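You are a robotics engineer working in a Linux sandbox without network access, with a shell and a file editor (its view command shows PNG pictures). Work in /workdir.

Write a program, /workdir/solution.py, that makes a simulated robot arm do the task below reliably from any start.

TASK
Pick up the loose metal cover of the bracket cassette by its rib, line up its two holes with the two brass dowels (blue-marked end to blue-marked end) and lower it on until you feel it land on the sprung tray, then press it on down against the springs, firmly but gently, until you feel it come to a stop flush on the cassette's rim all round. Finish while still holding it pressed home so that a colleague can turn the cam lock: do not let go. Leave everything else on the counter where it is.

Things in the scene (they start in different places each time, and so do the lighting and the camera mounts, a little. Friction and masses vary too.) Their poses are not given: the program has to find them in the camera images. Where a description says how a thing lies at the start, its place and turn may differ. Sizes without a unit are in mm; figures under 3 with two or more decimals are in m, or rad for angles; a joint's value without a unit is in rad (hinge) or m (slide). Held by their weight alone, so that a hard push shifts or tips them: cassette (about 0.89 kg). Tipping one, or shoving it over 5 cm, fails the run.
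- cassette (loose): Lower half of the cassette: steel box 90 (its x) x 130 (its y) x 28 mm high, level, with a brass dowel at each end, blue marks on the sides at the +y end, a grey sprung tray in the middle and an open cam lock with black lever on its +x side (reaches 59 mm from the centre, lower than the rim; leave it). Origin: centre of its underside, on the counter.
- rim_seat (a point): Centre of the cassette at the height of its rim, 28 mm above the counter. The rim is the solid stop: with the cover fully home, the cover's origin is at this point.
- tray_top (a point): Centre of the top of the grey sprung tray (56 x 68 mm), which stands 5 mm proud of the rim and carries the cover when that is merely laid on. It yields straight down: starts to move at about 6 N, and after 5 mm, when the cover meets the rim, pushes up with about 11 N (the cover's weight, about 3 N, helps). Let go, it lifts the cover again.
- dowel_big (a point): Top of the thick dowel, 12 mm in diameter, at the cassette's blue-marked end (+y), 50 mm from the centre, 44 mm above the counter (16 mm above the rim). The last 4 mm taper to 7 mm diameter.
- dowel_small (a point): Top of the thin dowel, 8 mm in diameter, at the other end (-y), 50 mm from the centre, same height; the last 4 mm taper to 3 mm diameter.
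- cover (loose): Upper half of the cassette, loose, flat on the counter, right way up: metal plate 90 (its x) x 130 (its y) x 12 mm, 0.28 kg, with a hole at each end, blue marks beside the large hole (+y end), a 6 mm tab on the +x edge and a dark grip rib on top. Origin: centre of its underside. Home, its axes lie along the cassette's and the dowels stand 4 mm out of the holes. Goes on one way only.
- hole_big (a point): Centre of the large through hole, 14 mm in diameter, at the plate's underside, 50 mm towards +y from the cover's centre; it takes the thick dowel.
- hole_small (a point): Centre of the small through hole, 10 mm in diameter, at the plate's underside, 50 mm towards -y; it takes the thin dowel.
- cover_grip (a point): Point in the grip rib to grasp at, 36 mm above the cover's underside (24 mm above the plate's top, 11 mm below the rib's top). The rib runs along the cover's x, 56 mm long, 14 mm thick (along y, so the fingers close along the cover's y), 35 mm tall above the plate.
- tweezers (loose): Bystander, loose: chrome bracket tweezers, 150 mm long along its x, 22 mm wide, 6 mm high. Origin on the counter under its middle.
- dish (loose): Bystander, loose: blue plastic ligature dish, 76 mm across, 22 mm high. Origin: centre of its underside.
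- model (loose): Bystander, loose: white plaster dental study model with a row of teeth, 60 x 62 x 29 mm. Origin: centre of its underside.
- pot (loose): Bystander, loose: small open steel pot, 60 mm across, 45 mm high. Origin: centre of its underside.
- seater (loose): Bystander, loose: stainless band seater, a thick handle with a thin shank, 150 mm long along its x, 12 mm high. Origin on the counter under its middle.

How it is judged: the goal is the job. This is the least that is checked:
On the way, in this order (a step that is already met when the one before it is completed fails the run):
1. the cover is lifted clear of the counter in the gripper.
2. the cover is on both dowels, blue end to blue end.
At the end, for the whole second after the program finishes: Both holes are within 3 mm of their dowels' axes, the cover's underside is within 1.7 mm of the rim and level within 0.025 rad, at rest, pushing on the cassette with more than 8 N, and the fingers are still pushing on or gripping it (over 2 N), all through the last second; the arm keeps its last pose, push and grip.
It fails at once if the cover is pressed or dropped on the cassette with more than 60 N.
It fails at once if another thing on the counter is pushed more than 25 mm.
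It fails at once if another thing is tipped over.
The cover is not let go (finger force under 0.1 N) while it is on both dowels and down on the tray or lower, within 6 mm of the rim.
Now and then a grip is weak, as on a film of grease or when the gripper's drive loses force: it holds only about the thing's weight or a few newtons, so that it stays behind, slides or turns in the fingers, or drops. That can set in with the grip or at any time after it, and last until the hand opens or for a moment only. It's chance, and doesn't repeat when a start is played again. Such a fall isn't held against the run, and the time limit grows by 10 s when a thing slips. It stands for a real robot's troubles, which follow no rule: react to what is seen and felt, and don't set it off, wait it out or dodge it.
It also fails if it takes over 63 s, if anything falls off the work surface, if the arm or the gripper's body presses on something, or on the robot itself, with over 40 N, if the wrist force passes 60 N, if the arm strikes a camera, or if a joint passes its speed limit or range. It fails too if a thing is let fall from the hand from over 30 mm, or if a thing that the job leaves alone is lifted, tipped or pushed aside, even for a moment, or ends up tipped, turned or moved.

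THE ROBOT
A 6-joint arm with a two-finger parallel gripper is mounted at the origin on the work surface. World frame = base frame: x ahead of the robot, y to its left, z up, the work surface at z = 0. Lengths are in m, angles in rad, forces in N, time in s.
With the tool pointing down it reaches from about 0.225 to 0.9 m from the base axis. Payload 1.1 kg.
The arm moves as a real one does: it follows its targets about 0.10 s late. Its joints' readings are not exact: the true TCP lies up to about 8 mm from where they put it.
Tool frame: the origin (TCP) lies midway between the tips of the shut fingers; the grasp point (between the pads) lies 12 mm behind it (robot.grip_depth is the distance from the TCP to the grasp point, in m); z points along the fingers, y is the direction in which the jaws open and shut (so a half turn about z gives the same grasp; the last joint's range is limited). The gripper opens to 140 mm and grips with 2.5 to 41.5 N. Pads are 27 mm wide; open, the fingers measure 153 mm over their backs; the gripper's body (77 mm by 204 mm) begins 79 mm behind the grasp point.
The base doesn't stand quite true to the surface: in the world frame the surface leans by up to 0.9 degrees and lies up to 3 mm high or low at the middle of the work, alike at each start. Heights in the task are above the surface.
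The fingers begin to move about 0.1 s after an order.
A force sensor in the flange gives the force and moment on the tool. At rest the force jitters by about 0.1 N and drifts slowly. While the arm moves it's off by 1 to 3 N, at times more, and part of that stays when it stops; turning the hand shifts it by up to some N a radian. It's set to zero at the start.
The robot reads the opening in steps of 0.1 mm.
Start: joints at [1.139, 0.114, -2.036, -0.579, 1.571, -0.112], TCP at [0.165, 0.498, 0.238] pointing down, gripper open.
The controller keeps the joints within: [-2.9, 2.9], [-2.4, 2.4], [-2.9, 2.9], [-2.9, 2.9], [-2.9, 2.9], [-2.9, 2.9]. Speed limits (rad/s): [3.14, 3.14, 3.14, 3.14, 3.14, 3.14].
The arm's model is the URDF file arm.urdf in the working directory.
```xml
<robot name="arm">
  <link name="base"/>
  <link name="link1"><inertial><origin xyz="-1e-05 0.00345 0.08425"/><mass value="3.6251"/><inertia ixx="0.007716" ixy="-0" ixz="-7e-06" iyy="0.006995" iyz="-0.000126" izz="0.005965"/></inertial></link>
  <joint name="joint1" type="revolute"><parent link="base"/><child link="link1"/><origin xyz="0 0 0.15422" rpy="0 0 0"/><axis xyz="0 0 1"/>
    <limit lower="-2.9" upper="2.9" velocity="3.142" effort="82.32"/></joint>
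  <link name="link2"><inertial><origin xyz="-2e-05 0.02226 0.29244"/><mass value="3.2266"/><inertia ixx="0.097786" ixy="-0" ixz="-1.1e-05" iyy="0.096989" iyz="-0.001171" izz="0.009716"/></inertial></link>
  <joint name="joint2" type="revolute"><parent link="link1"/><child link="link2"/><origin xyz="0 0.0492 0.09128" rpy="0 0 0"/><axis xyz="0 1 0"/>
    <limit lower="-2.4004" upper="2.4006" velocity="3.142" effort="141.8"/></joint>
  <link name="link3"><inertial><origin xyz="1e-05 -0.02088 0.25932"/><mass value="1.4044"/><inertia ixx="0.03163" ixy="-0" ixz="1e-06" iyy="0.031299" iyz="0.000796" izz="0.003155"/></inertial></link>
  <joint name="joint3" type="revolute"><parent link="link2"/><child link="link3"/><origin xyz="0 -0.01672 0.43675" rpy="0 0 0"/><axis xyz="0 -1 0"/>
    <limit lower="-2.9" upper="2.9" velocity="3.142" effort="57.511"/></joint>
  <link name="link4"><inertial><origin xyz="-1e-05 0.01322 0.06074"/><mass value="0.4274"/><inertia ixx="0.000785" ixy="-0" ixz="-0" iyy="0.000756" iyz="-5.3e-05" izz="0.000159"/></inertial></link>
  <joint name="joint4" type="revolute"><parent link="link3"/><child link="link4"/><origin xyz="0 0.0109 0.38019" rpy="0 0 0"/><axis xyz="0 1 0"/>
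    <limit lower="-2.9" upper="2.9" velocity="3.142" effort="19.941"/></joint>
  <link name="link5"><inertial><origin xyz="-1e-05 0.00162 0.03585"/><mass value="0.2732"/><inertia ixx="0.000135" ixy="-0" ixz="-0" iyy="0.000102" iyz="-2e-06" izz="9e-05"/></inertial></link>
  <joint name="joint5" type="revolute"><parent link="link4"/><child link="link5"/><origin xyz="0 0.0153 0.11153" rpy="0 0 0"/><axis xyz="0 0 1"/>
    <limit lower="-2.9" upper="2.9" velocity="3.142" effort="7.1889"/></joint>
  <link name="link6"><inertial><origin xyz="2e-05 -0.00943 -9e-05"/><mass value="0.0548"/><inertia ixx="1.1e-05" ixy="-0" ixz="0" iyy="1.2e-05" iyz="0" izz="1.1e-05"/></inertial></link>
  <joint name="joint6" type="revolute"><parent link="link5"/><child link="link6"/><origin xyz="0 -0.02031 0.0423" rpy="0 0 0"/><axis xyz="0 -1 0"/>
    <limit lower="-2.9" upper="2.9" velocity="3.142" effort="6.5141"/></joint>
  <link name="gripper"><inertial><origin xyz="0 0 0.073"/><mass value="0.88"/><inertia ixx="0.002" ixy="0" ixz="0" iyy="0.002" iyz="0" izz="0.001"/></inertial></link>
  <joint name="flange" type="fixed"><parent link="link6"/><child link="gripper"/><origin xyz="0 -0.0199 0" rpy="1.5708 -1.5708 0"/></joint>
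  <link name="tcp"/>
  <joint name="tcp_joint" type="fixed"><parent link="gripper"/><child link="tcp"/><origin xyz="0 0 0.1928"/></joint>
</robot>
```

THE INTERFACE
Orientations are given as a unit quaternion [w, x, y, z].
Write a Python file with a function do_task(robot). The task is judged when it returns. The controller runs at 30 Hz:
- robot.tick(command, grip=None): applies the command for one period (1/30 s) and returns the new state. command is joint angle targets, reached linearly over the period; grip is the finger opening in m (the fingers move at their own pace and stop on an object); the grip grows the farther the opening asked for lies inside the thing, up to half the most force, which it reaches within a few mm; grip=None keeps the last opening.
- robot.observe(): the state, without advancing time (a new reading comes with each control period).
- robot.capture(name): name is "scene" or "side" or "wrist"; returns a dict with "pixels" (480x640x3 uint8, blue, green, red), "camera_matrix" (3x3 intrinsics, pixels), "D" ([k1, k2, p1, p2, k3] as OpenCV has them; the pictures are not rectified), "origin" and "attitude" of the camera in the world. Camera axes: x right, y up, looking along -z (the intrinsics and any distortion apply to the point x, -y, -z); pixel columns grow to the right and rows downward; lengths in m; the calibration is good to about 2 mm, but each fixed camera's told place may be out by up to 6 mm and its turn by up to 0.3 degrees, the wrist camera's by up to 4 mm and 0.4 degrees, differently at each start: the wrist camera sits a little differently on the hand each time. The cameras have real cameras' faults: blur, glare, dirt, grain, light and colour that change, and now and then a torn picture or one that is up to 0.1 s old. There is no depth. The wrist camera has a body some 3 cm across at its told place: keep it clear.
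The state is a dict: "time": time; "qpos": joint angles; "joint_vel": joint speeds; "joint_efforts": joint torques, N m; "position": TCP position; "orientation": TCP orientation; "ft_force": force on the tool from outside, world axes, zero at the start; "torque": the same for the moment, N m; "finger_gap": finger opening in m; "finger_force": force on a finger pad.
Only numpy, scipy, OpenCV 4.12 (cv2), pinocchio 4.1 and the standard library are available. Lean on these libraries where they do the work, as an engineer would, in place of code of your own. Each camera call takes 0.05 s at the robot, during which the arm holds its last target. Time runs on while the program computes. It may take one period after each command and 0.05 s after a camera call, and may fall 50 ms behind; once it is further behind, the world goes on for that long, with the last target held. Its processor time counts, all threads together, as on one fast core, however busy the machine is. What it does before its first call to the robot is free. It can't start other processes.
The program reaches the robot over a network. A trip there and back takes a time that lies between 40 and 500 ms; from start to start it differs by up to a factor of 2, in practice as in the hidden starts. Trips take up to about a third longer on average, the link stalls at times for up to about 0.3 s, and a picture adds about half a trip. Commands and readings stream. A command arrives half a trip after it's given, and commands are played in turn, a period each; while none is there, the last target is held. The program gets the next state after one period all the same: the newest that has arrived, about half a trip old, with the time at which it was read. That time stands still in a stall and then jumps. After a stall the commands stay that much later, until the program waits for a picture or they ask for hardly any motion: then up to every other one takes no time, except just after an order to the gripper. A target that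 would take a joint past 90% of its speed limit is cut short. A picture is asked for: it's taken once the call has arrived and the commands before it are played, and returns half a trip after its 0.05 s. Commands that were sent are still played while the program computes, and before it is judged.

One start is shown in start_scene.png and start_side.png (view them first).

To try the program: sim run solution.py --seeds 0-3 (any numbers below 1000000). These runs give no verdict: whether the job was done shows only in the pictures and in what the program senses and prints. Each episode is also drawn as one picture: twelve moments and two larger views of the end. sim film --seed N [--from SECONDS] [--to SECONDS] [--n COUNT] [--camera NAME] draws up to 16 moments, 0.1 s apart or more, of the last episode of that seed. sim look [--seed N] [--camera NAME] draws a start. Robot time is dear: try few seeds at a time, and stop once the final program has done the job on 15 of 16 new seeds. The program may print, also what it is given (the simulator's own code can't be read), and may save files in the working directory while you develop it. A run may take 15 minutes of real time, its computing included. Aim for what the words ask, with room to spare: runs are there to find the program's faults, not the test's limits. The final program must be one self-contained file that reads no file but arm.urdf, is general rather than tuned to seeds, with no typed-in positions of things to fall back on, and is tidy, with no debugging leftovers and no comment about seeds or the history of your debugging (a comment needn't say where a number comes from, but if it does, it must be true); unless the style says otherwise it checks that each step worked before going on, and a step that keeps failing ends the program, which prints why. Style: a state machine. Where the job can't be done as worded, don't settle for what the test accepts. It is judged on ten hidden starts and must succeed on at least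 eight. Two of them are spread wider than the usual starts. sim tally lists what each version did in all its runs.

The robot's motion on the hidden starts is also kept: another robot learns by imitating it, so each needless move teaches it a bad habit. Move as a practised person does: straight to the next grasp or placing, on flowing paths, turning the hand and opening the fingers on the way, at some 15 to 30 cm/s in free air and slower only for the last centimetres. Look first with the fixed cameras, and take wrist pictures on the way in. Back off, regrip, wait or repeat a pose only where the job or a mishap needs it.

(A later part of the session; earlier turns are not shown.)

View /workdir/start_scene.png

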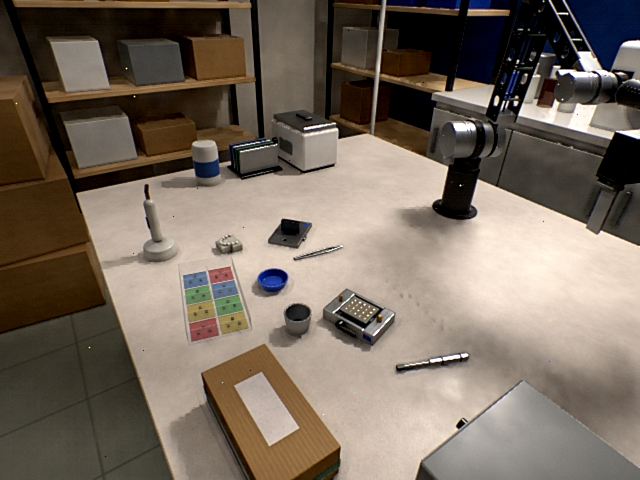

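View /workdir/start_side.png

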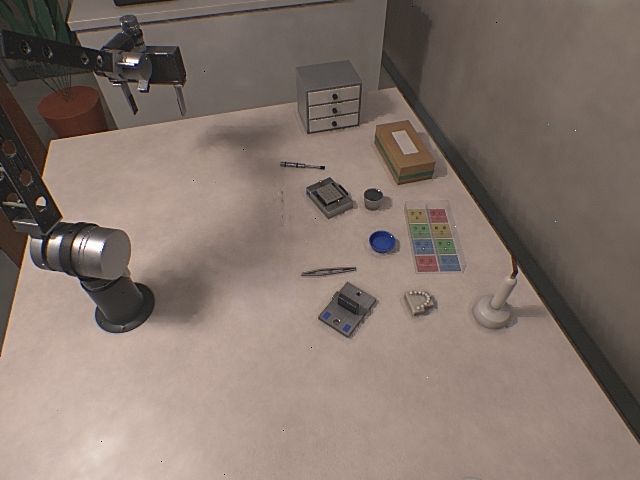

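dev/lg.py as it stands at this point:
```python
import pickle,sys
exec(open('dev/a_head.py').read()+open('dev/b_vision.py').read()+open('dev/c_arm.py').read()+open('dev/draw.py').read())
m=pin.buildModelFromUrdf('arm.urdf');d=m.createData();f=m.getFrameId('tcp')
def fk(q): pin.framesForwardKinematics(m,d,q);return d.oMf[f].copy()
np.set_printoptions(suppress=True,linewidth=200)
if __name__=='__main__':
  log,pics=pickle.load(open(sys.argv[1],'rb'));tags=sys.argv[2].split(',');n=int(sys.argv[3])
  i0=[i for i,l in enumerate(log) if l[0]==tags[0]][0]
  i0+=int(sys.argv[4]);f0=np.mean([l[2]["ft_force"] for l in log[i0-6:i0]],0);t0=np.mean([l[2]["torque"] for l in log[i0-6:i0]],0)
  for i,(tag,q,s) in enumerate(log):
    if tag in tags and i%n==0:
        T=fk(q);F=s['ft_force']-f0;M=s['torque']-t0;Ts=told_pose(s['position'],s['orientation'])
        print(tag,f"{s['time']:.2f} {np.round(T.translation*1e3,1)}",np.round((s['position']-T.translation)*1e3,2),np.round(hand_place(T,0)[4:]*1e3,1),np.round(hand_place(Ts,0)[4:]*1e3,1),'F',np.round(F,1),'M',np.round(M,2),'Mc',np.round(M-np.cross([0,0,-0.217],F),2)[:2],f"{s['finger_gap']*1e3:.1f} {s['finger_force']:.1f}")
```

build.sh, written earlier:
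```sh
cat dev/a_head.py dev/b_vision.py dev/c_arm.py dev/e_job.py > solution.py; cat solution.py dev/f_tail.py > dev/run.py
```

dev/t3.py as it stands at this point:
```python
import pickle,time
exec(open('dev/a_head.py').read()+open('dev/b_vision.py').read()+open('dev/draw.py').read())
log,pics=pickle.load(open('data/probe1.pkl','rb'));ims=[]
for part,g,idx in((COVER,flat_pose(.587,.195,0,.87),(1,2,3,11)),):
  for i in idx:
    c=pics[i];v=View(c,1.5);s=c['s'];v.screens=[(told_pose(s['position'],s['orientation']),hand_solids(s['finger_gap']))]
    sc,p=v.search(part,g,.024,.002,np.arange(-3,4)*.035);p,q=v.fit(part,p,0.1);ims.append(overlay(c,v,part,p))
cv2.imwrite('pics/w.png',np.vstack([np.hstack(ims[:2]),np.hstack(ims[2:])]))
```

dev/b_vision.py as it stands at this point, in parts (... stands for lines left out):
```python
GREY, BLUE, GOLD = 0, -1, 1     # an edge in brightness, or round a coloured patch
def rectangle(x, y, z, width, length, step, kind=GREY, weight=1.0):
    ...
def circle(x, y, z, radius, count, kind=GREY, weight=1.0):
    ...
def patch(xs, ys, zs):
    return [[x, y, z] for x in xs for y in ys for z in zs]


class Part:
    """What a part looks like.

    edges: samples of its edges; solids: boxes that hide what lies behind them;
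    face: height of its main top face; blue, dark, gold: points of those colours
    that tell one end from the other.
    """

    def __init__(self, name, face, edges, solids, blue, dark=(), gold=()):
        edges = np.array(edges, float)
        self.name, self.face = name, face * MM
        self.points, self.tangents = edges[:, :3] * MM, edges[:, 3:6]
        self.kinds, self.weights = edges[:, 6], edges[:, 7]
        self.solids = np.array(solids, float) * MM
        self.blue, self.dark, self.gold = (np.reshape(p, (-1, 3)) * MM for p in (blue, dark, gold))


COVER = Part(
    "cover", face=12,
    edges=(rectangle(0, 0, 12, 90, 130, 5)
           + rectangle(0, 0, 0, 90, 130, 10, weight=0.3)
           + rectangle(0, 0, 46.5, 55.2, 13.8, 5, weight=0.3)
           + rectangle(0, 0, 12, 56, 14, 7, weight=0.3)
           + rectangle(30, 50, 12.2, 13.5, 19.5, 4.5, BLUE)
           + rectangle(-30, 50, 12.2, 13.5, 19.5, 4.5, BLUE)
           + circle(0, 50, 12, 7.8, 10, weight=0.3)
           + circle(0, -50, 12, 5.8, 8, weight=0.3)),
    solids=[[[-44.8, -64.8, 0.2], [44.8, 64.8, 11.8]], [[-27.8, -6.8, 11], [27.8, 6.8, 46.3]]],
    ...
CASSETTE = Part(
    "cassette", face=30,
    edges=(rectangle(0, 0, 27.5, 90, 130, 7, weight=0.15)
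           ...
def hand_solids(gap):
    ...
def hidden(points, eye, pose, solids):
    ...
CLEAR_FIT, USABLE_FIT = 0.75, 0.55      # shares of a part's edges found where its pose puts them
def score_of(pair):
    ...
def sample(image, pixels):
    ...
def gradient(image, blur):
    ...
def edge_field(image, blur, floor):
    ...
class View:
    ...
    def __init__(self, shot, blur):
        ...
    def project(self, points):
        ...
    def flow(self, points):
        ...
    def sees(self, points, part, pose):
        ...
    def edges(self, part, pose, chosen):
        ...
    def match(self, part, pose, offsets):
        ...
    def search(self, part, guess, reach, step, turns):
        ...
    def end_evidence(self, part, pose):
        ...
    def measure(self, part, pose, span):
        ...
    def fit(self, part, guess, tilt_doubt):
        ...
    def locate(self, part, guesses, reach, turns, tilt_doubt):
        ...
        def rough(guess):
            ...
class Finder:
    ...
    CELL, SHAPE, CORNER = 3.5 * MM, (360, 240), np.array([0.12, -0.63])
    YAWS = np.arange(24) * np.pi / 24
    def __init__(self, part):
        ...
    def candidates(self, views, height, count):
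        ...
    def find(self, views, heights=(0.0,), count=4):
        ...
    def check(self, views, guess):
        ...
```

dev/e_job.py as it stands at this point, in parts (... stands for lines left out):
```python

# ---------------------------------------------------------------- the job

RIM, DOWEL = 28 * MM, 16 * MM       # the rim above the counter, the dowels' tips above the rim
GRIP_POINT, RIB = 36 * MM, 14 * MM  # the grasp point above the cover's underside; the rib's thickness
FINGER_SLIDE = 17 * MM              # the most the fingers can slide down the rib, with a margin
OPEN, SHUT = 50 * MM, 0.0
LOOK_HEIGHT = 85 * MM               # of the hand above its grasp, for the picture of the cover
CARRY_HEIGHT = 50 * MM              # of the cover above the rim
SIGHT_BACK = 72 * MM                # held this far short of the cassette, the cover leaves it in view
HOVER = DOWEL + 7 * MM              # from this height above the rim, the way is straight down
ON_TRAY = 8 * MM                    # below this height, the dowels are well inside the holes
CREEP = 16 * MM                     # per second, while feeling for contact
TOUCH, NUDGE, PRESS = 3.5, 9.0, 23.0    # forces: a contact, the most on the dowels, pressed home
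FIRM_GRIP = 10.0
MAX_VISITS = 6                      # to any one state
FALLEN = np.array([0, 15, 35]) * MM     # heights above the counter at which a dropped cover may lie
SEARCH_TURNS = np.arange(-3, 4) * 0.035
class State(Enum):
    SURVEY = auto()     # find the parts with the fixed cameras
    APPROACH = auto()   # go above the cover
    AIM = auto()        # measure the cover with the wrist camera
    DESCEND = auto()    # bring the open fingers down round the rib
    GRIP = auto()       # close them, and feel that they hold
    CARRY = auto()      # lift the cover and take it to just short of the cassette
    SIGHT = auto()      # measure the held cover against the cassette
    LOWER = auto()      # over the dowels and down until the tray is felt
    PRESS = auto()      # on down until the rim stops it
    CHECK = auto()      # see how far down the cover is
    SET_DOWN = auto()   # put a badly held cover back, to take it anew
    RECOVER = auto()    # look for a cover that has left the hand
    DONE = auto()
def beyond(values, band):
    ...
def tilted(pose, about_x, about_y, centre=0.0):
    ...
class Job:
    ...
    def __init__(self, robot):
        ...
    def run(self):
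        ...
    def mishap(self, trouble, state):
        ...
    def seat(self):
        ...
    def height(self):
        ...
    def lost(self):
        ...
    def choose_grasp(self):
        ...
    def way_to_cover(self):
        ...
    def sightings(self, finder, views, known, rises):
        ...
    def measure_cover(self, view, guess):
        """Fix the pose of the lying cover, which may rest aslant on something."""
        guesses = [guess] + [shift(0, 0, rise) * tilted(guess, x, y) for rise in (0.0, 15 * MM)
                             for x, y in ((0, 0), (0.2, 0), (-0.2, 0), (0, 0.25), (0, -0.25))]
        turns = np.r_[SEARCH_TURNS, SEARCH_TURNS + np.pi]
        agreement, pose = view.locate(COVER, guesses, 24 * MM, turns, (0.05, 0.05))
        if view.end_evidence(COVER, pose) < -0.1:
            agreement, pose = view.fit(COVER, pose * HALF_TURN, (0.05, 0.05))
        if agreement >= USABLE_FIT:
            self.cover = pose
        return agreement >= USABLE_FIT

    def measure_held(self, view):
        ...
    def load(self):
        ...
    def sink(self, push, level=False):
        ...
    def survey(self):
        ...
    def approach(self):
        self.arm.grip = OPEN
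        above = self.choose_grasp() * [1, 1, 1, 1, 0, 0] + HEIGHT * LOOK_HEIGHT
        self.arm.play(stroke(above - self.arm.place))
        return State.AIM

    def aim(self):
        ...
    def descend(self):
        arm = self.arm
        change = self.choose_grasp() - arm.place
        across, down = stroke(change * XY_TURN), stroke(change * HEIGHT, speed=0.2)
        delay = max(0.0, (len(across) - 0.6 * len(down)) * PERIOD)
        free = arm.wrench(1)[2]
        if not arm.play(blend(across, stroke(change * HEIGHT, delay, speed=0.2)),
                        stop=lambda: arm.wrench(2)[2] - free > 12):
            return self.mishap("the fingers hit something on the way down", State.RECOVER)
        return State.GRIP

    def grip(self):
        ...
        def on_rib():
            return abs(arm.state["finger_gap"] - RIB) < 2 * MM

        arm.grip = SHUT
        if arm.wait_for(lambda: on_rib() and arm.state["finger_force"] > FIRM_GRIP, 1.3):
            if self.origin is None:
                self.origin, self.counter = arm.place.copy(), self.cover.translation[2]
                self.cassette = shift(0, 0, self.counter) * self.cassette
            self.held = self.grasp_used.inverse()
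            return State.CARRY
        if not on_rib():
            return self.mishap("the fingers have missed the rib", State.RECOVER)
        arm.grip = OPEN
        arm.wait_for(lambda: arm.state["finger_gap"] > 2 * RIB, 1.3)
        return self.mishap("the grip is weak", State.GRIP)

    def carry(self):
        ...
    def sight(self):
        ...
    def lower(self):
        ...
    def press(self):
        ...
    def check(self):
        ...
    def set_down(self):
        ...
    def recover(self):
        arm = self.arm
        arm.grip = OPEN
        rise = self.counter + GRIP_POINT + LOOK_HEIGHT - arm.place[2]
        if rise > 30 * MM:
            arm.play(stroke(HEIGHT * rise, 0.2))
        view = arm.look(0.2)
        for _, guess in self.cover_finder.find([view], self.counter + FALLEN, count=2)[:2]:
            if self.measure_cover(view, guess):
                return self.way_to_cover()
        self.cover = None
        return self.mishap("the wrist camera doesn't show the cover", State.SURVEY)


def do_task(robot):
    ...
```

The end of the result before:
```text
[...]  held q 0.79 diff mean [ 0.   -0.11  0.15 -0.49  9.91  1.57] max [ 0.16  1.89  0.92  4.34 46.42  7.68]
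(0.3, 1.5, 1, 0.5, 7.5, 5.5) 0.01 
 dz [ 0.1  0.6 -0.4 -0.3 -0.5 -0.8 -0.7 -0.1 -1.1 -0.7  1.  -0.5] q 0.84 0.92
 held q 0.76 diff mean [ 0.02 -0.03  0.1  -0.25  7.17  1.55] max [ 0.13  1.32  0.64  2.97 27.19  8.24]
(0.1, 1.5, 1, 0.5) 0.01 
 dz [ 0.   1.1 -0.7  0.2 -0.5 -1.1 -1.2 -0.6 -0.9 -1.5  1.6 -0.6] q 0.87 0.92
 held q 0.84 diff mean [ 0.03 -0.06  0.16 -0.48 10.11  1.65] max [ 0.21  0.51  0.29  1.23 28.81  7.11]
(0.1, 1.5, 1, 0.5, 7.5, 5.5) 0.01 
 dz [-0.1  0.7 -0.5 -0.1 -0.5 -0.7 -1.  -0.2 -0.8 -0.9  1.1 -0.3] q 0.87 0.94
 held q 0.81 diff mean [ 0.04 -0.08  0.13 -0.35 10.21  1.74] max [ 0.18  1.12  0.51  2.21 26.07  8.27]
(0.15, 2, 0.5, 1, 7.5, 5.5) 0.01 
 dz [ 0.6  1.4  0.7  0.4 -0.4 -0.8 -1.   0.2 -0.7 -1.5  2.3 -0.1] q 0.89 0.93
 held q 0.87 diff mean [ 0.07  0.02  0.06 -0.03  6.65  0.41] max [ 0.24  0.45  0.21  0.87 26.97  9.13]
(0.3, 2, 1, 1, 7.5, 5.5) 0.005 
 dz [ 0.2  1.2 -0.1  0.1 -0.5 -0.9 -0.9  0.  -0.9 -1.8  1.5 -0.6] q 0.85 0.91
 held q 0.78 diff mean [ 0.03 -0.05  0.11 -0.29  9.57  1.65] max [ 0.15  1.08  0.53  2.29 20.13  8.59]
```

```bash
cd /workdir; python - <<'E'
def rep(a,b):
    global s
    assert s.count(a)==1,a
    s=s.replace(a,b)
s=open('dev/b_vision.py').read()
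i=s.index('COVER = Part(');j=s.index('    solids=[[[-44.8, -64.8, 0.2], [44.8, 64.8, 11.8]]')
s=s[:i]+'''# Outlines weigh little in a fit, as shadows and bevels run close beside them.
COVER = Part(
    "cover", face=12,
    edges=(rectangle(0, 0, 12, 90, 130, 5, weight=0.15)
           + rectangle(0, 0, 0, 90, 130, 10, weight=0.05)
           + rectangle(0, 0, 46.5, 55.2, 13.8, 5, weight=0.8)
           + rectangle(0, 0, 12, 56, 14, 7, weight=0.25)
           + rectangle(30, 50, 12.2, 13.5, 19.5, 4.5, BLUE, weight=2.0)
           + rectangle(-30, 50, 12.2, 13.5, 19.5, 4.5, BLUE, weight=2.0)
           + circle(0, 50, 12, 7.5, 14, weight=0.7)
           + circle(0, -50, 12, 5.5, 12, weight=0.7)),
'''+s[j:]
open('dev/b_vision.py','w').write(s)
s=open('dev/e_job.py').read()
rep("OPEN, SHUT = 50 * MM, 0.0","WIDE, OPEN, SHUT = 0.1, 0.05, 0.0   # finger openings: clear of the camera's view, round the rib, gripping")
rep("        self.arm.grip = OPEN\n        above","        self.arm.grip = WIDE\n        above")
rep("        free = arm.wrench(1)[2]\n","        arm.grip, free = OPEN, arm.wrench(3)[2]\n")
rep('''        arm.grip = OPEN
        rise = self.counter + GRIP_POINT + LOOK_HEIGHT - arm.place[2]
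        if rise > 30 * MM:
            arm.play(stroke(HEIGHT * rise, 0.2))
''','''        rise = self.counter + GRIP_POINT + LOOK_HEIGHT - arm.place[2]
        if rise > 30 * MM:
            arm.grip = OPEN
            arm.play(stroke(HEIGHT * rise, 0.2))
        arm.grip = WIDE
''')
rep("        view = arm.look(0.2)\n","        view = arm.look(0.4)\n")
rep('''        agreement, pose = view.locate(COVER, guesses, 24 * MM, turns, (0.05, 0.05))''','''        doubt = (0.01, 0.01) if self.origin is None else (0.05, 0.05)   # untouched, it lies flat
        agreement, pose = view.locate(COVER, guesses, 24 * MM, turns, doubt)''')
rep("pose * HALF_TURN, (0.05, 0.05))","pose * HALF_TURN, doubt)")
open('dev/e_job.py','w').write(s)
E
sh dev/build.sh
mk(){ (cat dev/run.py; cat) > dev/$1.py; }
mk f_drop <<'E'
def fault(s,g):
    n=sum(l[0]=='carry' for l in s.log)
    return 0.02 if s.tag=='carry' and 32<n<38 else g
E
mk f_weak <<'E'
def fault(s,g):
    n=sum(l[0]=='lower' for l in s.log)
    return 0.01375 if n>25 and g==0 else g
E
mk f_jam <<'E'
_s=Job.sight
def s2(self):
    n=_s(self)
    if not hasattr(self,'did'): self.did=1;self.cassette=shift(0.005,0.005,0)*self.cassette
    return n
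Job.sight=s2
E
sim run dev/f_drop.py --seeds 12-13; sim run dev/f_weak.py --seeds 14; sim run dev/f_jam.py --seeds 15
```

```text
seed 12: ran (17.77 s, 0.68 s of it while the program computed)
  peaks (forces smoothed over 0.04 s; joint_speed as a share of its limit): {'wrist_N': 19.96, 'joint_speed': 0.44}
  printed:
    0.00 survey [ 461.2 -219.3    0. ] [ 0. -0.] 0.996 | [612.6 223.4   0. ] [0. 0.] -0.324
       cover q=0.93 ev=0.83 [ 465.  -226.5    1.7] [-4. -8.] 0.972
    5.47 grip q6=-1.54 flip=False ff=20.8
    7.2 s: the cover has slipped out; next RECOVER
       cover q=0.74 ev=0.49 [491.2 -59.1   4.1] [ 12. -43.] 0.494
       cover q=0.98 ev=0.87 [491.2 -60.5   4.6] [  1. -15.] 0.489
    10.65 grip q6=-0.73 flip=False ff=20.7
       cover q=0.90 ev=0.89 [529.3 202.4  79.1] [ 1. -0.] -0.328
       cassette q=0.96 ev=0.31 [618.  222.1  10.6] [-3. -7.] -0.320
    12.88 sight held [-0.4 -0.6 -0.8] [1. 0.] -0.002 ff=20.7
    15.14 lower rel [0.7 0.6 4.5] [ 2. -3.] -0.000 F[-2.8 -1.1  5.6] M[ 0.27 -0.09 -0.01] ff=20.8
    16.10 press rel [ 3.1  2.3 -0.5] [ 12. -14.] -0.000 F[-5.3 -1.8 20.3] M[ 0.29 -0.1   0.03] ff=20.8
       cover q=0.94 ev=0.84 [621.5 223.7  38.4] [ 11. -13.] -0.318
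    The cover is home, held down with 21 N.
    16.38 check rel [ 3.   2.6 -0.2] [16. -1.] 0.002 F[-4.8 -1.8 21. ] M[ 0.29 -0.04  0.01] ff=20.8
    data/r_4790942226.pkl
seed 13: ran (18.93 s, 0.36 s of it while the program computed)
  peaks (forces smoothed over 0.04 s; joint_speed as a share of its limit): {'wrist_N': 26.6, 'joint_speed': 0.35}
  printed:
    0.00 survey [ 616.4 -163.8    0. ] [ 0. -0.] 0.665 | [470.9 155.    0. ] [ 0. -0.] -0.222
       cover q=0.88 ev=0.74 [ 626.7 -169.4    3.7] [-4. -7.] 0.665
    5.72 grip q6=-1.02 flip=False ff=20.7
    7.6 s: the cover has slipped out; next RECOVER
       cover q=0.90 ev=0.72 [497.9 -40.9   7.3] [ 10. -70.] 0.034
       cover q=0.96 ev=0.75 [498.6 -41.5   6.1] [  8. -84.] 0.043
    11.22 grip q6=-0.26 flip=False ff=20.7
       cover q=0.96 ev=0.68 [391.1 131.1  82.1] [-2. -9.] -0.221
       cassette q=0.93 ev=0.17 [476.8 152.5   6.4] [-7. -6.] -0.236
    13.29 sight held [-0.7 -3.   0.2] [-0. -9.] 0.002 ff=20.7
    15.95 lower rel [0.6 0.5 4.6] [ 1. -2.] 0.000 F[-1.9 -0.1  5.6] M[ 0.08 -0.09  0.01] ff=20.7
    17.10 press rel [ 4.9  3.1 -0.8] [ 13. -19.] 0.000 F[-0.4 -2.1 24.8] M[ 0.36  0.37 -0.02] ff=20.7
       cover q=0.94 ev=0.64 [481.3 154.7  33.7] [  7. -18.] -0.235
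    The cover is home, held down with 22 N.
    17.48 check rel [ 4.1  3.1 -0.7] [16. -9.] 0.001 F[ 1.  -0.8 22.3] M[ 0.2   0.34 -0.03] ff=20.7
    data/r_4790737877.pkl
seed 12 drawn, picture: /workdir/pics/film_36_12.png
seed 13 drawn, picture: /workdir/pics/film_36_13.png
2 run
seed 14: ran (14.03 s, 0.23 s of it while the program computed)
  peaks (forces smoothed over 0.04 s; joint_speed as a share of its limit): {'wrist_N': 18.09, 'joint_speed': 0.28}
  printed:
    0.00 survey [ 508.4 -278.2    0. ] [ 0. -0.] -1.913 | [628.  240.3   0. ] [ 0. -0.] 0.353
       cover q=0.92 ev=0.62 [ 508.  -283.9    0.2] [ 1. -9.] -1.899
    5.78 grip q6=1.29 flip=False ff=20.7
       cover q=0.93 ev=0.73 [575.9 170.6  78.5] [ 3. -4.] 0.350
       cassette q=0.97 ev=0.31 [631.2 239.9   8.8] [ 9. -8.] 0.362
    8.74 sight held [-0.6 -1.7  0.1] [ 1. -5.] -0.001 ff=20.7
    10.92 lower rel [0.6 0.2 5.7] [-0. -3.] 0.000 F[-2.2 -0.2  6. ] M[-0.04 -0.03 -0.03] ff=9.2
    12.34 press rel [ 2.7 -0.   0.1] [ -1. -19.] -0.000 F[-1.5 -0.8 20.1] M[0.09 0.26 0.03] ff=9.2
       cover q=0.97 ev=0.71 [633.9 240.5  36.9] [ 18. -30.] 0.364
    The cover is home, held down with 20 N.
    12.62 check rel [ 3.1 -0.2  0.1] [  0. -24.] 0.002 F[-1.4 -0.8 20.2] M[0.08 0.26 0.03] ff=9.2
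    data/r_4810605571.pkl
seed 14 drawn, picture: /workdir/pics/film_37_14.png
1 run
seed 15: ran (15.96 s, 0.26 s of it while the program computed)
  peaks (forces smoothed over 0.04 s; joint_speed as a share of its limit): {'wrist_N': 23.64, 'joint_speed': 0.55}
  printed:
    0.00 survey [536.9 139.    0. ] [0. 0.] 2.225 | [ 461.1 -126.9    0. ] [ 0. -0.] -0.457
       cover q=0.96 ev=0.41 [539.2 135.3   6.7] [  6. -10.] 2.231
    4.49 grip q6=-2.09 flip=False ff=20.7
       cover q=0.93 ev=0.79 [419.1 -52.8  85.8] [1. 2.] -0.456
       cassette q=0.94 ev=0.13 [ 466.  -127.8    2.2] [ 1. -9.] -0.455
    7.21 sight held [1.6 2.7 0.8] [0. 3.] 0.000 ff=20.7
    9.2 s: the tray wasn't felt where it should be; next CHECK
    9.18 lower rel [ 4.1  0.4 17. ] [  2. -13.] 0.000 F[-2.5  0.6 17.2] M[0.38 0.04 0.04] ff=20.8
       cover q=0.92 ev=0.82 [ 473.2 -123.4   47.1] [  3. -13.] -0.452
    9.6 s: the cover has caught on the dowels; next CARRY
    9.62 check rel [ 2.7  0.6 16.9] [ 4. -2.] 0.003 F[-1.4  0.3 13.2] M[ 0.31 -0.05  0.02] ff=20.8
       cover q=0.92 ev=0.81 [407.9 -89.9  80.5] [ 7. -4.] -0.455
       cassette q=0.96 ev=0.17 [ 466.1 -128.1    2.5] [  2. -15.] -0.453
    11.33 sight held [1.3 2.8 0.7] [3. 8.] 0.000 ff=20.7
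    13.60 lower rel [0.7 0.1 5.1] [ 1. -3.] 0.000 F[-1.2  0.6  5.5] M[0.14 0.01 0.05] ff=20.7
    14.33 press rel [4.1 0.1 0.5] [  3. -15.] 0.000 F[-5.7  2.3 24.9] M[ 0.26  0.07 -0.  ] ff=20.8
       cover q=0.99 ev=0.83 [ 468.8 -129.3   30.8] [ 10. -12.] -0.451
    The cover is home, held down with 22 N.
    14.57 check rel [3.3 0.3 0.3] [6. 6.] 0.001 F[-3.8  1.9 22.4] M[ 0.23  0.08 -0.01] ff=20.8
    data/r_4831325453.pkl
seed 15 drawn, picture: /workdir/pics/film_38_15.png
1 run
```

View /workdir/pics/film_36_13.png

```bash
cd /workdir; export OMP_NUM_THREADS=1 OPENBLAS_NUM_THREADS=1; sed -i 's/0.01375/0.01395/' dev/f_weak.py; sim run dev/f_weak.py --seeds 16; (cat dev/run.py; cat <<'E'
def fault(s,g):
    n=sum(l[0]=='carry' for l in s.log)
    return 0.0145 if s.tag=='carry' and n<16 else g
E
) > dev/f_stay.py; sim run dev/f_stay.py --seeds 17; sim film --seed 6 --from 3.5 --to 4.6 --n 2 --camera side; python dev/lg.py data/r_4790737877.pkl press 2 -40
```

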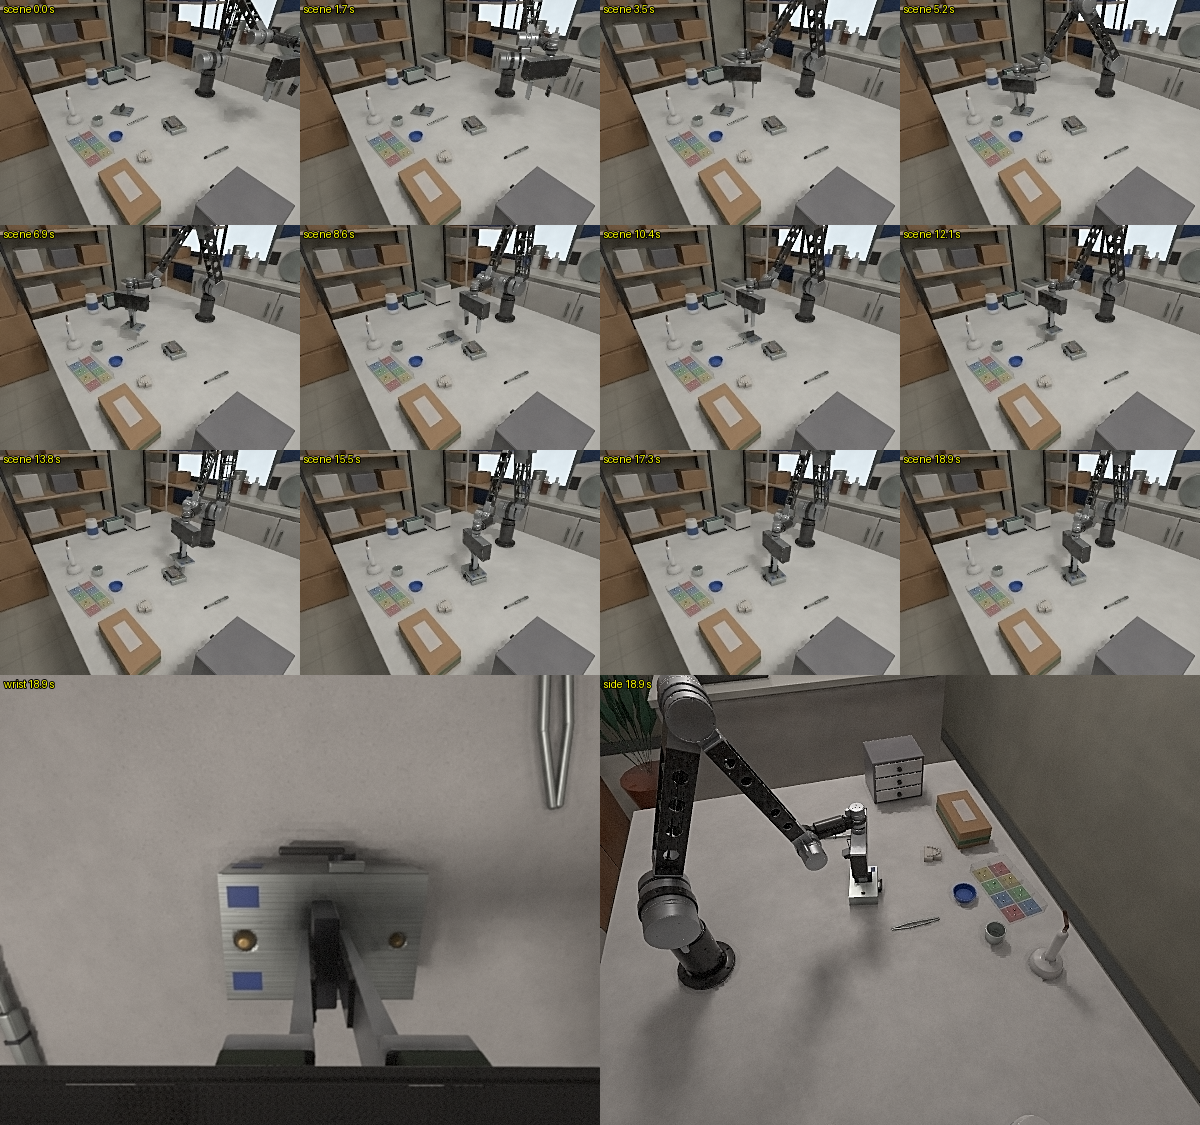

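```text
seed 16: ran (15.59 s, 0.24 s of it while the program computed)
  peaks (forces smoothed over 0.04 s; joint_speed as a share of its limit): {'wrist_N': 29.2, 'joint_speed': 0.34}
  printed:
    0.00 survey [ 578.3 -226.1    0. ] [0. 0.] -2.273 | [600.2 177.    0. ] [0. 0.] -0.171
       cover q=0.95 ev=0.66 [ 579.2 -230.6    3. ] [-3. -7.] -2.239
    5.72 grip q6=1.77 flip=False ff=20.7
       cover q=0.91 ev=0.75 [521.5 143.6  81.5] [ 5. 22.] -0.172
       cassette q=0.95 ev=0.30 [598.4 176.1   8.5] [ 8. -7.] -0.150
    8.45 sight held [-0.1 -0.6  0.3] [ 1. 23.] 0.001 ff=20.7
    11.15 lower rel [0.7 0.2 4.9] [ 1. -3.] -0.000 F[-2.7 -0.6  5.6] M[ 0.11 -0.14  0.03] ff=3.6
    13.75 press rel [  4.5   1.4 -13.4] [  7. -20.] 0.000 F[ 0.  -0.8 22.3] M[0.04 0.47 0.  ] ff=11.8
       cover q=0.88 ev=0.71 [599.8 176.5  36.8] [15. -6.] -0.149
    The cover is home, held down with 19 N.
    14.18 check rel [1.5 0.9 0.3] [7. 3.] 0.002 F[ 2.1 -0.4 18.8] M[0.02 0.33 0.  ] ff=7.5
    data/r_4859576027.pkl
seed 16 drawn, picture: /workdir/pics/film_39_16.png
1 run
seed 17: ran (16.97 s, 0.34 s of it while the program computed)
  peaks (forces smoothed over 0.04 s; joint_speed as a share of its limit): {'wrist_N': 21.85, 'joint_speed': 0.47}
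  printed:
    0.00 survey [408.9 280.5   0. ] [0. 0.] -2.600 | [ 536.7 -305.8    0. ] [ 0. -0.] -0.156
       cover q=0.94 ev=0.74 [410.6 283.7   6.8] [5. 1.] -2.614
    4.03 grip q6=-0.04 flip=True ff=20.7
    5.0 s: the cover has slipped out; next RECOVER
       cover q=0.89 ev=0.59 [412.5 281.5   8.1] [-13.  30.] -2.616
       cover q=0.90 ev=0.73 [411.3 283.3   7.9] [10. -2.] -2.624
    8.41 grip q6=-0.04 flip=True ff=20.7
       cover q=0.91 ev=0.86 [ 614.7 -270.3   84.8] [ 5. 22.] -0.151
       cassette q=0.98 ev=0.21 [ 537.8 -309.9    2.3] [ 7. -4.] -0.135
    11.87 sight held [-0.3  1.1 -0.3] [ 1. 22.] 0.003 ff=20.7
    14.30 lower rel [ 0.7 -0.6  4.6] [-1. -3.] 0.000 F[-3.1  1.5  5.9] M[-0.15 -0.21  0.06] ff=20.7
    15.16 press rel [ 3.  -1.6  0. ] [ -7. -14.] 0.001 F[-5.5  4.3 21.2] M[-0.05  0.03  0.03] ff=20.8
       cover q=0.86 ev=0.83 [ 540.8 -312.1   30. ] [ -4. -23.] -0.146
    The cover is home, held down with 21 N.
    15.55 check rel [ 3.3 -1.6 -0.3] [ -8. -21.] -0.011 F[-4.1  3.4 20.8] M[-0.02  0.11  0.06] ff=20.8
    data/r_4883930668.pkl
seed 17 drawn, picture: /workdir/pics/film_40_17.png
1 run
picture: /workdir/pics/part_0_6.png
press 15.99 [477.9 155.7  57. ] [0.94 0.23 5.83] [-4.6  3.1] [-3.9  0. ] F [-3.5 -0.7  7.8] M [0.04 0.48 0.01] Mc [ 0.2  -0.28] 13.9 20.7
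press 16.06 [477.8 155.7  56.2] [1.19 0.26 5.74] [-4.6  3.1] [-3.8 -0.3] F [-3.1 -0.9  8.6] M [0.06 0.45 0.03] Mc [ 0.26 -0.23] 13.9 20.7
press 16.12 [477.7 155.7  55.4] [1.31 0.27 5.59] [-4.6  3.1] [-3.8 -0.3] F [-3.7 -1.5 10.3] M [0.08 0.49 0.03] Mc [ 0.4  -0.32] 13.9 20.8
press 16.18 [477.6 155.6  54.7] [1.47 0.3  5.29] [-4.3  3.1] [-3.7 -0.5] F [-3.6 -1.3 10.6] M [0.09 0.53 0.02] Mc [ 0.36 -0.25] 13.9 20.8
press 16.26 [477.4 155.6  54. ] [1.89 0.37 5.12] [-3.9  3.1] [-3.6 -1.3] F [-4.1 -1.3 11.3] M [0.09 0.53 0.03] Mc [ 0.37 -0.35] 13.9 20.8
press 16.32 [477.3 155.6  53.3] [2.51 0.46 5.41] [-3.6  3. ] [-3.3 -2.9] F [-4.4 -2.2 13.3] M [0.08 0.54 0.05] Mc [ 0.55 -0.42] 13.9 20.8
press 16.39 [477.1 155.6  52.7] [3.16 0.61 5.7 ] [-3.   2.9] [-2.9 -4.6] F [-4.4 -2.1 15.6] M [0.13 0.59 0.04] Mc [ 0.58 -0.36] 14.0 20.9
press 16.46 [476.9 155.5  52.3] [3.81 0.76 5.9 ] [-2.4  2.9] [-2.6 -6.2] F [-4.3 -1.8 17.8] M [0.08 0.74 0.03] Mc [ 0.48 -0.19] 14.0 20.9
press 16.52 [476.7 155.5  51.9] [4.48 0.96 6.17] [-1.7  2.9] [-2.  -8.1] F [-4.8 -1.9 19.9] M [0.08 0.84 0.03] Mc [ 0.48 -0.2 ] 14.0 20.9
press 16.59 [476.5 155.4  51.7] [5.27 1.2  6.31] [-1.1  2.9] [ -1.3 -10.3] F [-5.1 -2.5 23.8] M [0.04 1.02 0.03] Mc [ 0.59 -0.09] 14.0 20.9
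press 16.66 [476.3 155.3  51.6] [5.99 1.46 6.39] [-0.4  2.9] [ -0.5 -12.4] F [-5.6 -2.2 26.4] M [0.   1.14 0.  ] Mc [ 0.47 -0.06] 14.0 20.8
press 16.73 [476.  155.2  51.6] [6.66 1.7  6.38] [0.3 2.9] [  0.2 -14.4] F [-5.5 -2.8 28.1] M [-0.1   1.3   0.01] Mc [0.5  0.09] 14.0 20.8
press 16.79 [475.7 155.1  51.7] [7.15 1.89 6.24] [0.9 3.2] [  0.7 -15.7] F [-5.7 -3.1 29.4] M [-0.18  1.29  0.02] Mc [0.5  0.05] 14.0 20.8
press 16.86 [475.4 155.   52. ] [7.59 2.09 6.  ] [1.5 3.4] [  1.1 -16.9] F [-5.8 -3.1 29.7] M [-0.27  1.25  0.  ] Mc [ 0.4 -0. ] 14.0 20.8
press 16.93 [475.1 154.8  52.2] [7.9  2.24 5.74] [2.  3.6] [  1.4 -17.6] F [-4.7 -3.4 29.8] M [-0.33  1.1  -0.02] Mc [0.4  0.08] 14.0 20.8
press 16.99 [474.9 154.7  52.5] [8.1  2.4  5.52] [2.4 3.9] [  2.3 -18.1] F [-2.6 -2.9 26.6] M [-0.21  0.64 -0.02] Mc [0.41 0.08] 13.9 20.7
press 17.05 [474.8 154.6  52.6] [8.19 2.55 5.35] [2.8 4.3] [  3.1 -18.2] F [-1.2 -2.5 25.7] M [-0.15  0.44 -0.01] Mc [0.39 0.19] 13.9 20.7
```

View /workdir/pics/part_0_6.png

```bash
cd /workdir; export OMP_NUM_THREADS=1 OPENBLAS_NUM_THREADS=1; cat > dev/t7.py <<'E'
exec(open('solution.py').read())
np.set_printoptions(suppress=True,precision=3)
m=pin.buildModelFromUrdf('arm.urdf');d=m.createData()
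for q6 in(-2.85,-2.6,-2.3,2.3,2.6,2.85):
    q=np.array([0,.4,-2.07,-.9,1.571,q6]);pin.framesForwardKinematics(m,d,q);c=d.oMf[m.getFrameId('tcp')].act(np.array([.0802,-.01136,-.172]))
    print(q6,'cam in link4',d.oMi[4].actInv(c),'link5',d.oMi[5].actInv(c))
E
python dev/t7.py; sed -n '/^# -* the job/,$p' solution.py
```

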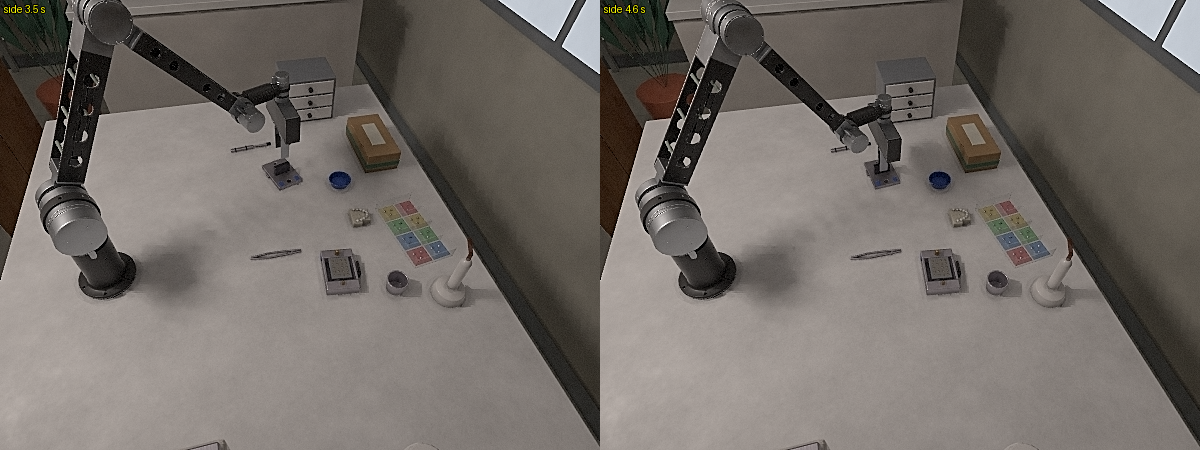

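```text
-2.85 cam in link4 [0.061 0.027 0.074] link5 [ 0.012 -0.061 -0.038]
-2.6 cam in link4 [0.061 0.047 0.079] link5 [ 0.032 -0.061 -0.032]
-2.3 cam in link4 [0.061 0.068 0.092] link5 [ 0.052 -0.061 -0.02 ]
2.3 cam in link4 [ 0.061 -0.052  0.109] link5 [-0.067 -0.061 -0.003]
2.6 cam in link4 [ 0.061 -0.036  0.091] link5 [-0.051 -0.061 -0.021]
2.85 cam in link4 [ 0.061 -0.019  0.08 ] link5 [-0.034 -0.061 -0.031]
# ---------------------------------------------------------------- the job

RIM, DOWEL = 28 * MM, 16 * MM       # the rim above the counter, the dowels' tips above the rim
GRIP_POINT, RIB = 36 * MM, 14 * MM  # the grasp point above the cover's underside; the rib's thickness
FINGER_SLIDE = 17 * MM              # the most the fingers can slide down the rib, with a margin
WIDE, OPEN, SHUT = 0.1, 0.05, 0.0   # finger openings: clear of the camera's view, round the rib, gripping
LOOK_HEIGHT = 85 * MM               # of the hand above its grasp, for the picture of the cover
CARRY_HEIGHT = 50 * MM              # of the cover above the rim
SIGHT_BACK = 72 * MM                # held this far short of the cassette, the cover leaves it in view
HOVER = DOWEL + 7 * MM              # from this height above the rim, the way is straight down
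ON_TRAY = 8 * MM                    # below this height, the dowels are well inside the holes
CREEP = 16 * MM                     # per second, while feeling for contact
TOUCH, NUDGE, PRESS = 3.5, 9.0, 23.0    # forces: a contact, the most on the dowels, pressed home
FIRM_GRIP = 10.0
MAX_VISITS = 6                      # to any one state
FALLEN = np.array([0, 15, 35]) * MM     # heights above the counter at which a dropped cover may lie
SEARCH_TURNS = np.arange(-3, 4) * 0.035


class State(Enum):
    SURVEY = auto()     # find the parts with the fixed cameras
    APPROACH = auto()   # go above the cover
    AIM = auto()        # measure the cover with the wrist camera
    DESCEND = auto()    # bring the open fingers down round the rib
    GRIP = auto()       # close them, and feel that they hold
    CARRY = auto()      # lift the cover and take it to just short of the cassette
    SIGHT = auto()      # measure the held cover against the cassette
    LOWER = auto()      # over the dowels and down until the tray is felt
    PRESS = auto()      # on down until the rim stops it
    CHECK = auto()      # see how far down the cover is
    SET_DOWN = auto()   # put a badly held cover back, to take it anew
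    RECOVER = auto()    # look for a cover that has left the hand
    DONE = auto()


def beyond(values, band):
    """What is left of the values outside a dead band."""
    return values - np.clip(values, -band, band)


def tilted(pose, about_x, about_y, centre=0.0):
    """The pose turned about its own x and y, round a point at height centre."""
    rotation = pin.SE3(pin.exp3(np.array([about_x, about_y, 0.0])), np.zeros(3))
    return pose * shift(0, 0, centre) * rotation * shift(0, 0, -centre)


class Job:
    """One method for each state, named after it; each returns the next state."""

    def __init__(self, robot):
        model = pin.buildModelFromUrdf("arm.urdf")
        self.cover_finder, self.cassette_finder = Finder(COVER), Finder(CASSETTE)
        self.robot, self.arm = robot, Arm(robot, model)
        grasp = pin.SE3(POINT_DOWN, UP * (GRIP_POINT - robot.grip_depth))
        self.grasps = (grasp, HALF_TURN * grasp)    # the tool in the cover's frame, either way round
        self.grasp_used = grasp
        self.cover = self.cassette = None   # where they were last seen lying
        self.held = None                    # the cover in the tool's frame
        self.origin = None                  # the hand's place at the first grasp
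        self.misses = []                    # (part, position) that the wrist camera didn't bear out
        self.counter = 0.0                  # the counter's height, once measured
        self.unloaded = np.zeros(6)         # the force sensor with the cover hanging free
        self.sinking = 0.0                  # speed of the descent by feel
        self.trouble = "none"

    def run(self):
        state, visits = State.SURVEY, Counter()
        while state is not State.DONE:
            visits[state] += 1
            if visits[state] > MAX_VISITS:
                raise Abort(f"{state.name} keeps failing (last trouble: {self.trouble})")
            state = getattr(self, state.name.lower())()

    def mishap(self, trouble, state):
        self.trouble = trouble
        print(f"{self.arm.state['time']:.1f} s: {trouble}; next {state.name}")
        return state

    # ---- helpers

    @property
    def seat(self):
        return self.cassette * shift(0, 0, RIM)

    def height(self):
        """Of the held cover's underside above the rim."""
        return (self.seat.inverse() * self.arm.tool * self.held).translation[2]

    def lost(self):
        return self.arm.state["finger_gap"] < RIB - 5 * MM

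    def choose_grasp(self):
        """Take the cover the way round that needs least turning; returns the hand's place.

        If the last joint can't quite reach the cover's heading, the closing
        fingers turn the cover the rest of the way. At the cassette it must reach.
        """
        options = []
        for grasp in self.grasps:
            pick, short = self.arm.place_for(self.cover * grasp)
            fit, _ = self.arm.place_for(self.seat * grasp)
            no_room = abs(self.arm.solve(fit)[5]) > WRIST_RANGE - 0.08
            turning = abs(pick[3] - self.arm.place[3]) + abs(fit[3] - pick[3])
            options.append((turning + 40 * short + 100 * no_room, pick, grasp))
        _, pick, self.grasp_used = min(options, key=score_of)
        return pick

    def way_to_cover(self):
        """Straight down if the hand is about over the cover, or else there first."""
        change = self.choose_grasp() - self.arm.place
        near = np.linalg.norm(change[:2]) < 0.06 and abs(change[3]) < 0.5
        return State.DESCEND if near else State.APPROACH

    def sightings(self, finder, views, known, rises):
        """(score, pose) pairs for a part, or just its pose if that is known."""
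        if known is not None:
            return [(1.0, known)]
        misses = [position for part, position in self.misses if part is finder.part]
        return [(score - 0.15 * sum(np.linalg.norm(pose.translation - miss) < 0.05 for miss in misses), pose)
                for score, pose in finder.find(views, self.counter + rises) if score > 0.35]

    def measure_cover(self, view, guess):
        """Fix the pose of the lying cover, which may rest aslant on something."""
        guesses = [guess] + [shift(0, 0, rise) * tilted(guess, x, y) for rise in (0.0, 15 * MM)
                             for x, y in ((0, 0), (0.2, 0), (-0.2, 0), (0, 0.25), (0, -0.25))]
        turns = np.r_[SEARCH_TURNS, SEARCH_TURNS + np.pi]
        doubt = (0.01, 0.01) if self.origin is None else (0.05, 0.05)   # untouched, it lies flat
        agreement, pose = view.locate(COVER, guesses, 24 * MM, turns, doubt)
        if view.end_evidence(COVER, pose) < -0.1:
            agreement, pose = view.fit(COVER, pose * HALF_TURN, doubt)
        if agreement >= USABLE_FIT:
            self.cover = pose
        return agreement >= USABLE_FIT

    def measure_held(self, view):
        """Fix the cover's pose in the hand, where it may have slid or swung between the pads."""
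        tool = self.arm.tool
        nominal = tool * self.grasp_used.inverse()
        guesses = [tool * self.held] + [
            tilted(nominal * shift(0, 0, slide * MM), 0.0, swing, GRIP_POINT)
            for slide, swing in product((12, 6, 0, -6, -12, -18), (0, 0.15, -0.15, 0.3, -0.3))]
        agreement, pose = view.locate(COVER, guesses, 10 * MM, [0.0], (0.004, 0.1))
        if agreement >= USABLE_FIT:
            self.held = tool.inverse() * pose
            view.screens.append((pose, COVER.solids))
        return agreement >= USABLE_FIT

    def load(self):
        """Contact force on the held cover, and its moment about the cover's centre."""
        wrench = self.arm.wrench(3) - self.unloaded
        lever = self.arm.tool.rotation @ (self.held.translation + UP * SENSOR_TO_TCP)
        return wrench[:3], wrench[3:] - np.cross(lever, wrench[:3])

    def sink(self, push, level=False):
        """One period of descent towards a contact force of push; returns the force now.

        The hand gives way to side forces, so that the dowels guide the cover and the
        cassette isn't dragged, and with level set it gives way to tilting moments too.
        """
        arm = self.arm
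        force, moment = self.load()
        speed = CREEP if force[2] < TOUCH else 0.8 * MM * beyond(push - force[2], 0.7)
        lead = arm.state["position"][2] - arm.place[2]
        if lead > 6 * MM + force[2] * 0.3 * MM:       # the readings are late: don't run ahead of them
            speed = min(speed, 0.0)
        self.sinking += 0.6 * (speed - self.sinking)
        velocity = np.r_[np.clip(1.2 * MM * beyond(force[:2], 1.0), -5 * MM, 5 * MM), -self.sinking]
        spin = np.clip(0.03 * beyond(moment[:2], 0.15), -0.012, 0.012) * level
        velocity -= np.cross(np.r_[spin, 0.0], arm.tool.rotation @ self.held.translation)
        arm.step(np.r_[velocity, 0.0, spin] * PERIOD)
        return force[2]

    # ---- states

    def survey(self):
        views = [View(self.robot.capture(name), blur=0.8) for name in ("scene", "side")]
        for view in views:
            view.screens.append((self.arm.tool, hand_solids(self.arm.state["finger_gap"])))
        dropped = self.origin is not None
        covers = self.sightings(self.cover_finder, views, self.cover, FALLEN if dropped else FALLEN[:1])
        cassettes = self.sightings(self.cassette_finder, views, self.cassette, FALLEN[:1])
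        pairs = [(a + b, cover, cassette) for (a, cover), (b, cassette) in product(covers, cassettes)
                 if dropped or np.linalg.norm(cover.translation - cassette.translation) > 0.08]
        if not pairs:
            return self.mishap("the fixed cameras don't show the cover and the cassette", State.SURVEY)
        _, self.cover, self.cassette = max(pairs, key=score_of)
        return State.CARRY if self.arm.grip == SHUT else State.APPROACH

    def approach(self):
        self.arm.grip = WIDE
        above = self.choose_grasp() * [1, 1, 1, 1, 0, 0] + HEIGHT * LOOK_HEIGHT
        self.arm.play(stroke(above - self.arm.place))
        return State.AIM

    def aim(self):
        if not any(self.measure_cover(self.arm.look(settle), self.cover) for settle in (0.13, 0.0)):
            self.misses.append((COVER, self.cover.translation.copy()))
            return self.mishap("the cover isn't under the hand", State.RECOVER)
        return self.way_to_cover()

    def descend(self):
        arm = self.arm
        change = self.choose_grasp() - arm.place
        across, down = stroke(change * XY_TURN), stroke(change * HEIGHT, speed=0.2)
        delay = max(0.0, (len(across) - 0.6 * len(down)) * PERIOD)
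        arm.grip, free = OPEN, arm.wrench(3)[2]
        if not arm.play(blend(across, stroke(change * HEIGHT, delay, speed=0.2)),
                        stop=lambda: arm.wrench(2)[2] - free > 12):
            return self.mishap("the fingers hit something on the way down", State.RECOVER)
        return State.GRIP

    def grip(self):
        arm = self.arm

        def on_rib():
            return abs(arm.state["finger_gap"] - RIB) < 2 * MM

        arm.grip = SHUT
        if arm.wait_for(lambda: on_rib() and arm.state["finger_force"] > FIRM_GRIP, 1.3):
            if self.origin is None:
                self.origin, self.counter = arm.place.copy(), self.cover.translation[2]
                self.cassette = shift(0, 0, self.counter) * self.cassette
            self.held = self.grasp_used.inverse()
            return State.CARRY
        if not on_rib():
            return self.mishap("the fingers have missed the rib", State.RECOVER)
        arm.grip = OPEN
        arm.wait_for(lambda: arm.state["finger_gap"] > 2 * RIB, 1.3)
        return self.mishap("the grip is weak", State.GRIP)

    def carry(self):
        arm = self.arm
        over = self.seat * shift(0, 0, CARRY_HEIGHT) * self.grasp_used
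        side = (over.inverse() * arm.tool).translation[1]   # stay on the side it comes from
        goal, _ = arm.place_for(over * shift(-SIGHT_BACK, np.clip(0.2 * side, -0.045, 0.045), 0))
        change = goal - arm.place
        lift = stroke(change * HEIGHT)
        if not arm.play(blend(lift, stroke(change * XY_TURN, 0.55 * len(lift) * PERIOD)), stop=self.lost):
            return self.mishap("the cover has slipped out", State.RECOVER)
        return State.SIGHT

    def sight(self):
        guesses = [self.cassette] + [shift(x, y, z) * self.cassette for x, y, z in
                                     product((-0.02, 0.02), (-0.02, 0.02), (-0.008, 0.008))]
        for settle in (0.2, 0.0, 0.0):
            view = self.arm.look(settle)
            if self.lost():
                return self.mishap("the cover has slipped out", State.RECOVER)
            cover_seen = self.measure_held(view)
            agreement, pose = view.locate(CASSETTE, guesses, 24 * MM, SEARCH_TURNS, (0.025, 0.025))
            if cover_seen and agreement >= USABLE_FIT:
                break
        if not cover_seen:
            return self.mishap("the cover can't be made out in the hand", State.SET_DOWN)
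        if agreement < USABLE_FIT:
            self.misses.append((CASSETTE, self.cassette.translation.copy()))
            self.cassette = None
            return self.mishap("the cassette isn't in front of the hand", State.SURVEY)
        if view.end_evidence(CASSETTE, pose) < -0.1:
            self.cassette = pose * HALF_TURN
            return self.mishap("the cassette lies the other way round", State.CARRY)
        self.cassette = pose
        if slope(self.grasp_used * self.held) > 0.3:
            return self.mishap("the cover has swung round in the fingers", State.SET_DOWN)
        return State.LOWER

    def lower(self):
        arm = self.arm
        hover, short = arm.place_for(self.seat * shift(0, 0, HOVER) * self.held.inverse())
        if short > 0:
            return self.mishap("the wrist can't turn far enough with this grasp", State.SET_DOWN)
        change = hover - arm.place
        run_in = np.outer(np.linspace(0, 1, 12), -HEIGHT * CREEP * PERIOD)
        steps = blend(stroke(change * XY_TURN), stroke(change * HEIGHT - run_in.sum(axis=0), 0.1, speed=0.1))
        steps[-len(run_in):] += run_in      # so that it ends at creeping speed and not at rest
        arm.play(steps, stop=self.lost)

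        self.sinking, clear = CREEP, True
        deadline = arm.state["time"] + 5.0
        while not self.lost():
            clear = clear and self.height() > DOWEL + 2 * MM and arm.place[2] > hover[2] - 10 * MM
            if clear:
                self.unloaded = arm.wrench(6)
            force, height = self.sink(NUDGE), self.height()
            if force > TOUCH and height < ON_TRAY:
                return State.PRESS
            if height < -FINGER_SLIDE or arm.state["time"] > deadline or force > TOUCH and arm.at_rest():
                return self.mishap("the tray wasn't felt where it should be", State.CHECK)
        return self.mishap("the cover has slipped out", State.RECOVER)

    def press(self):
        arm = self.arm
        deadline = arm.state["time"] + 8.0
        while arm.state["time"] < deadline and self.height() > -FINGER_SLIDE:
            force = self.sink(PRESS, level=True)
            if self.lost():
                return self.mishap("the cover has slipped out", State.RECOVER)
            if abs(force - PRESS) < 3.0 and arm.at_rest():
                return State.CHECK
        return self.mishap("no firm stop was felt", State.CHECK)

    def check(self):
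        self.sinking = 0.0
        seen = any(self.measure_held(self.arm.look(0.0)) for _ in range(2))
        if self.lost():
            return self.mishap("the cover has slipped out", State.RECOVER)
        height = self.height()
        if height > ON_TRAY:
            return self.mishap("the cover has caught on the dowels", State.CARRY)
        if height < (-6 * MM if seen else -FINGER_SLIDE):
            return self.mishap("the cover has missed the cassette", State.CARRY)
        force = self.load()[0][2]
        if force < PRESS - 5.0 or height > 3.5 * MM:
            return self.mishap("the cover isn't home yet", State.PRESS)
        print(f"The cover is home, held down with {force:.0f} N.")
        return State.DONE

    def set_down(self):
        arm = self.arm
        change = self.origin - arm.place
        if (arm.play(stroke(change * XY_TURN), stop=self.lost)
                and arm.play(stroke(HEIGHT * (change[2] + 30 * MM), speed=0.15), stop=self.lost)):
            arm.wait(0.3)
            self.unloaded = arm.wrench(4)
            deadline = arm.state["time"] + 3.5
            while arm.state["time"] < deadline and not self.lost():
                if self.sink(NUDGE) > TOUCH:
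                    break
        return State.RECOVER

    def recover(self):
        arm = self.arm
        rise = self.counter + GRIP_POINT + LOOK_HEIGHT - arm.place[2]
        if rise > 30 * MM:
            arm.grip = OPEN
            arm.play(stroke(HEIGHT * rise, 0.2))
        arm.grip = WIDE
        view = arm.look(0.4)
        for _, guess in self.cover_finder.find([view], self.counter + FALLEN, count=2)[:2]:
            if self.measure_cover(view, guess):
                return self.way_to_cover()
        self.cover = None
        return self.mishap("the wrist camera doesn't show the cover", State.SURVEY)


def do_task(robot):
    try:
        Job(robot).run()
    except Abort as reason:
        print(f"Stopped: {reason}")
```

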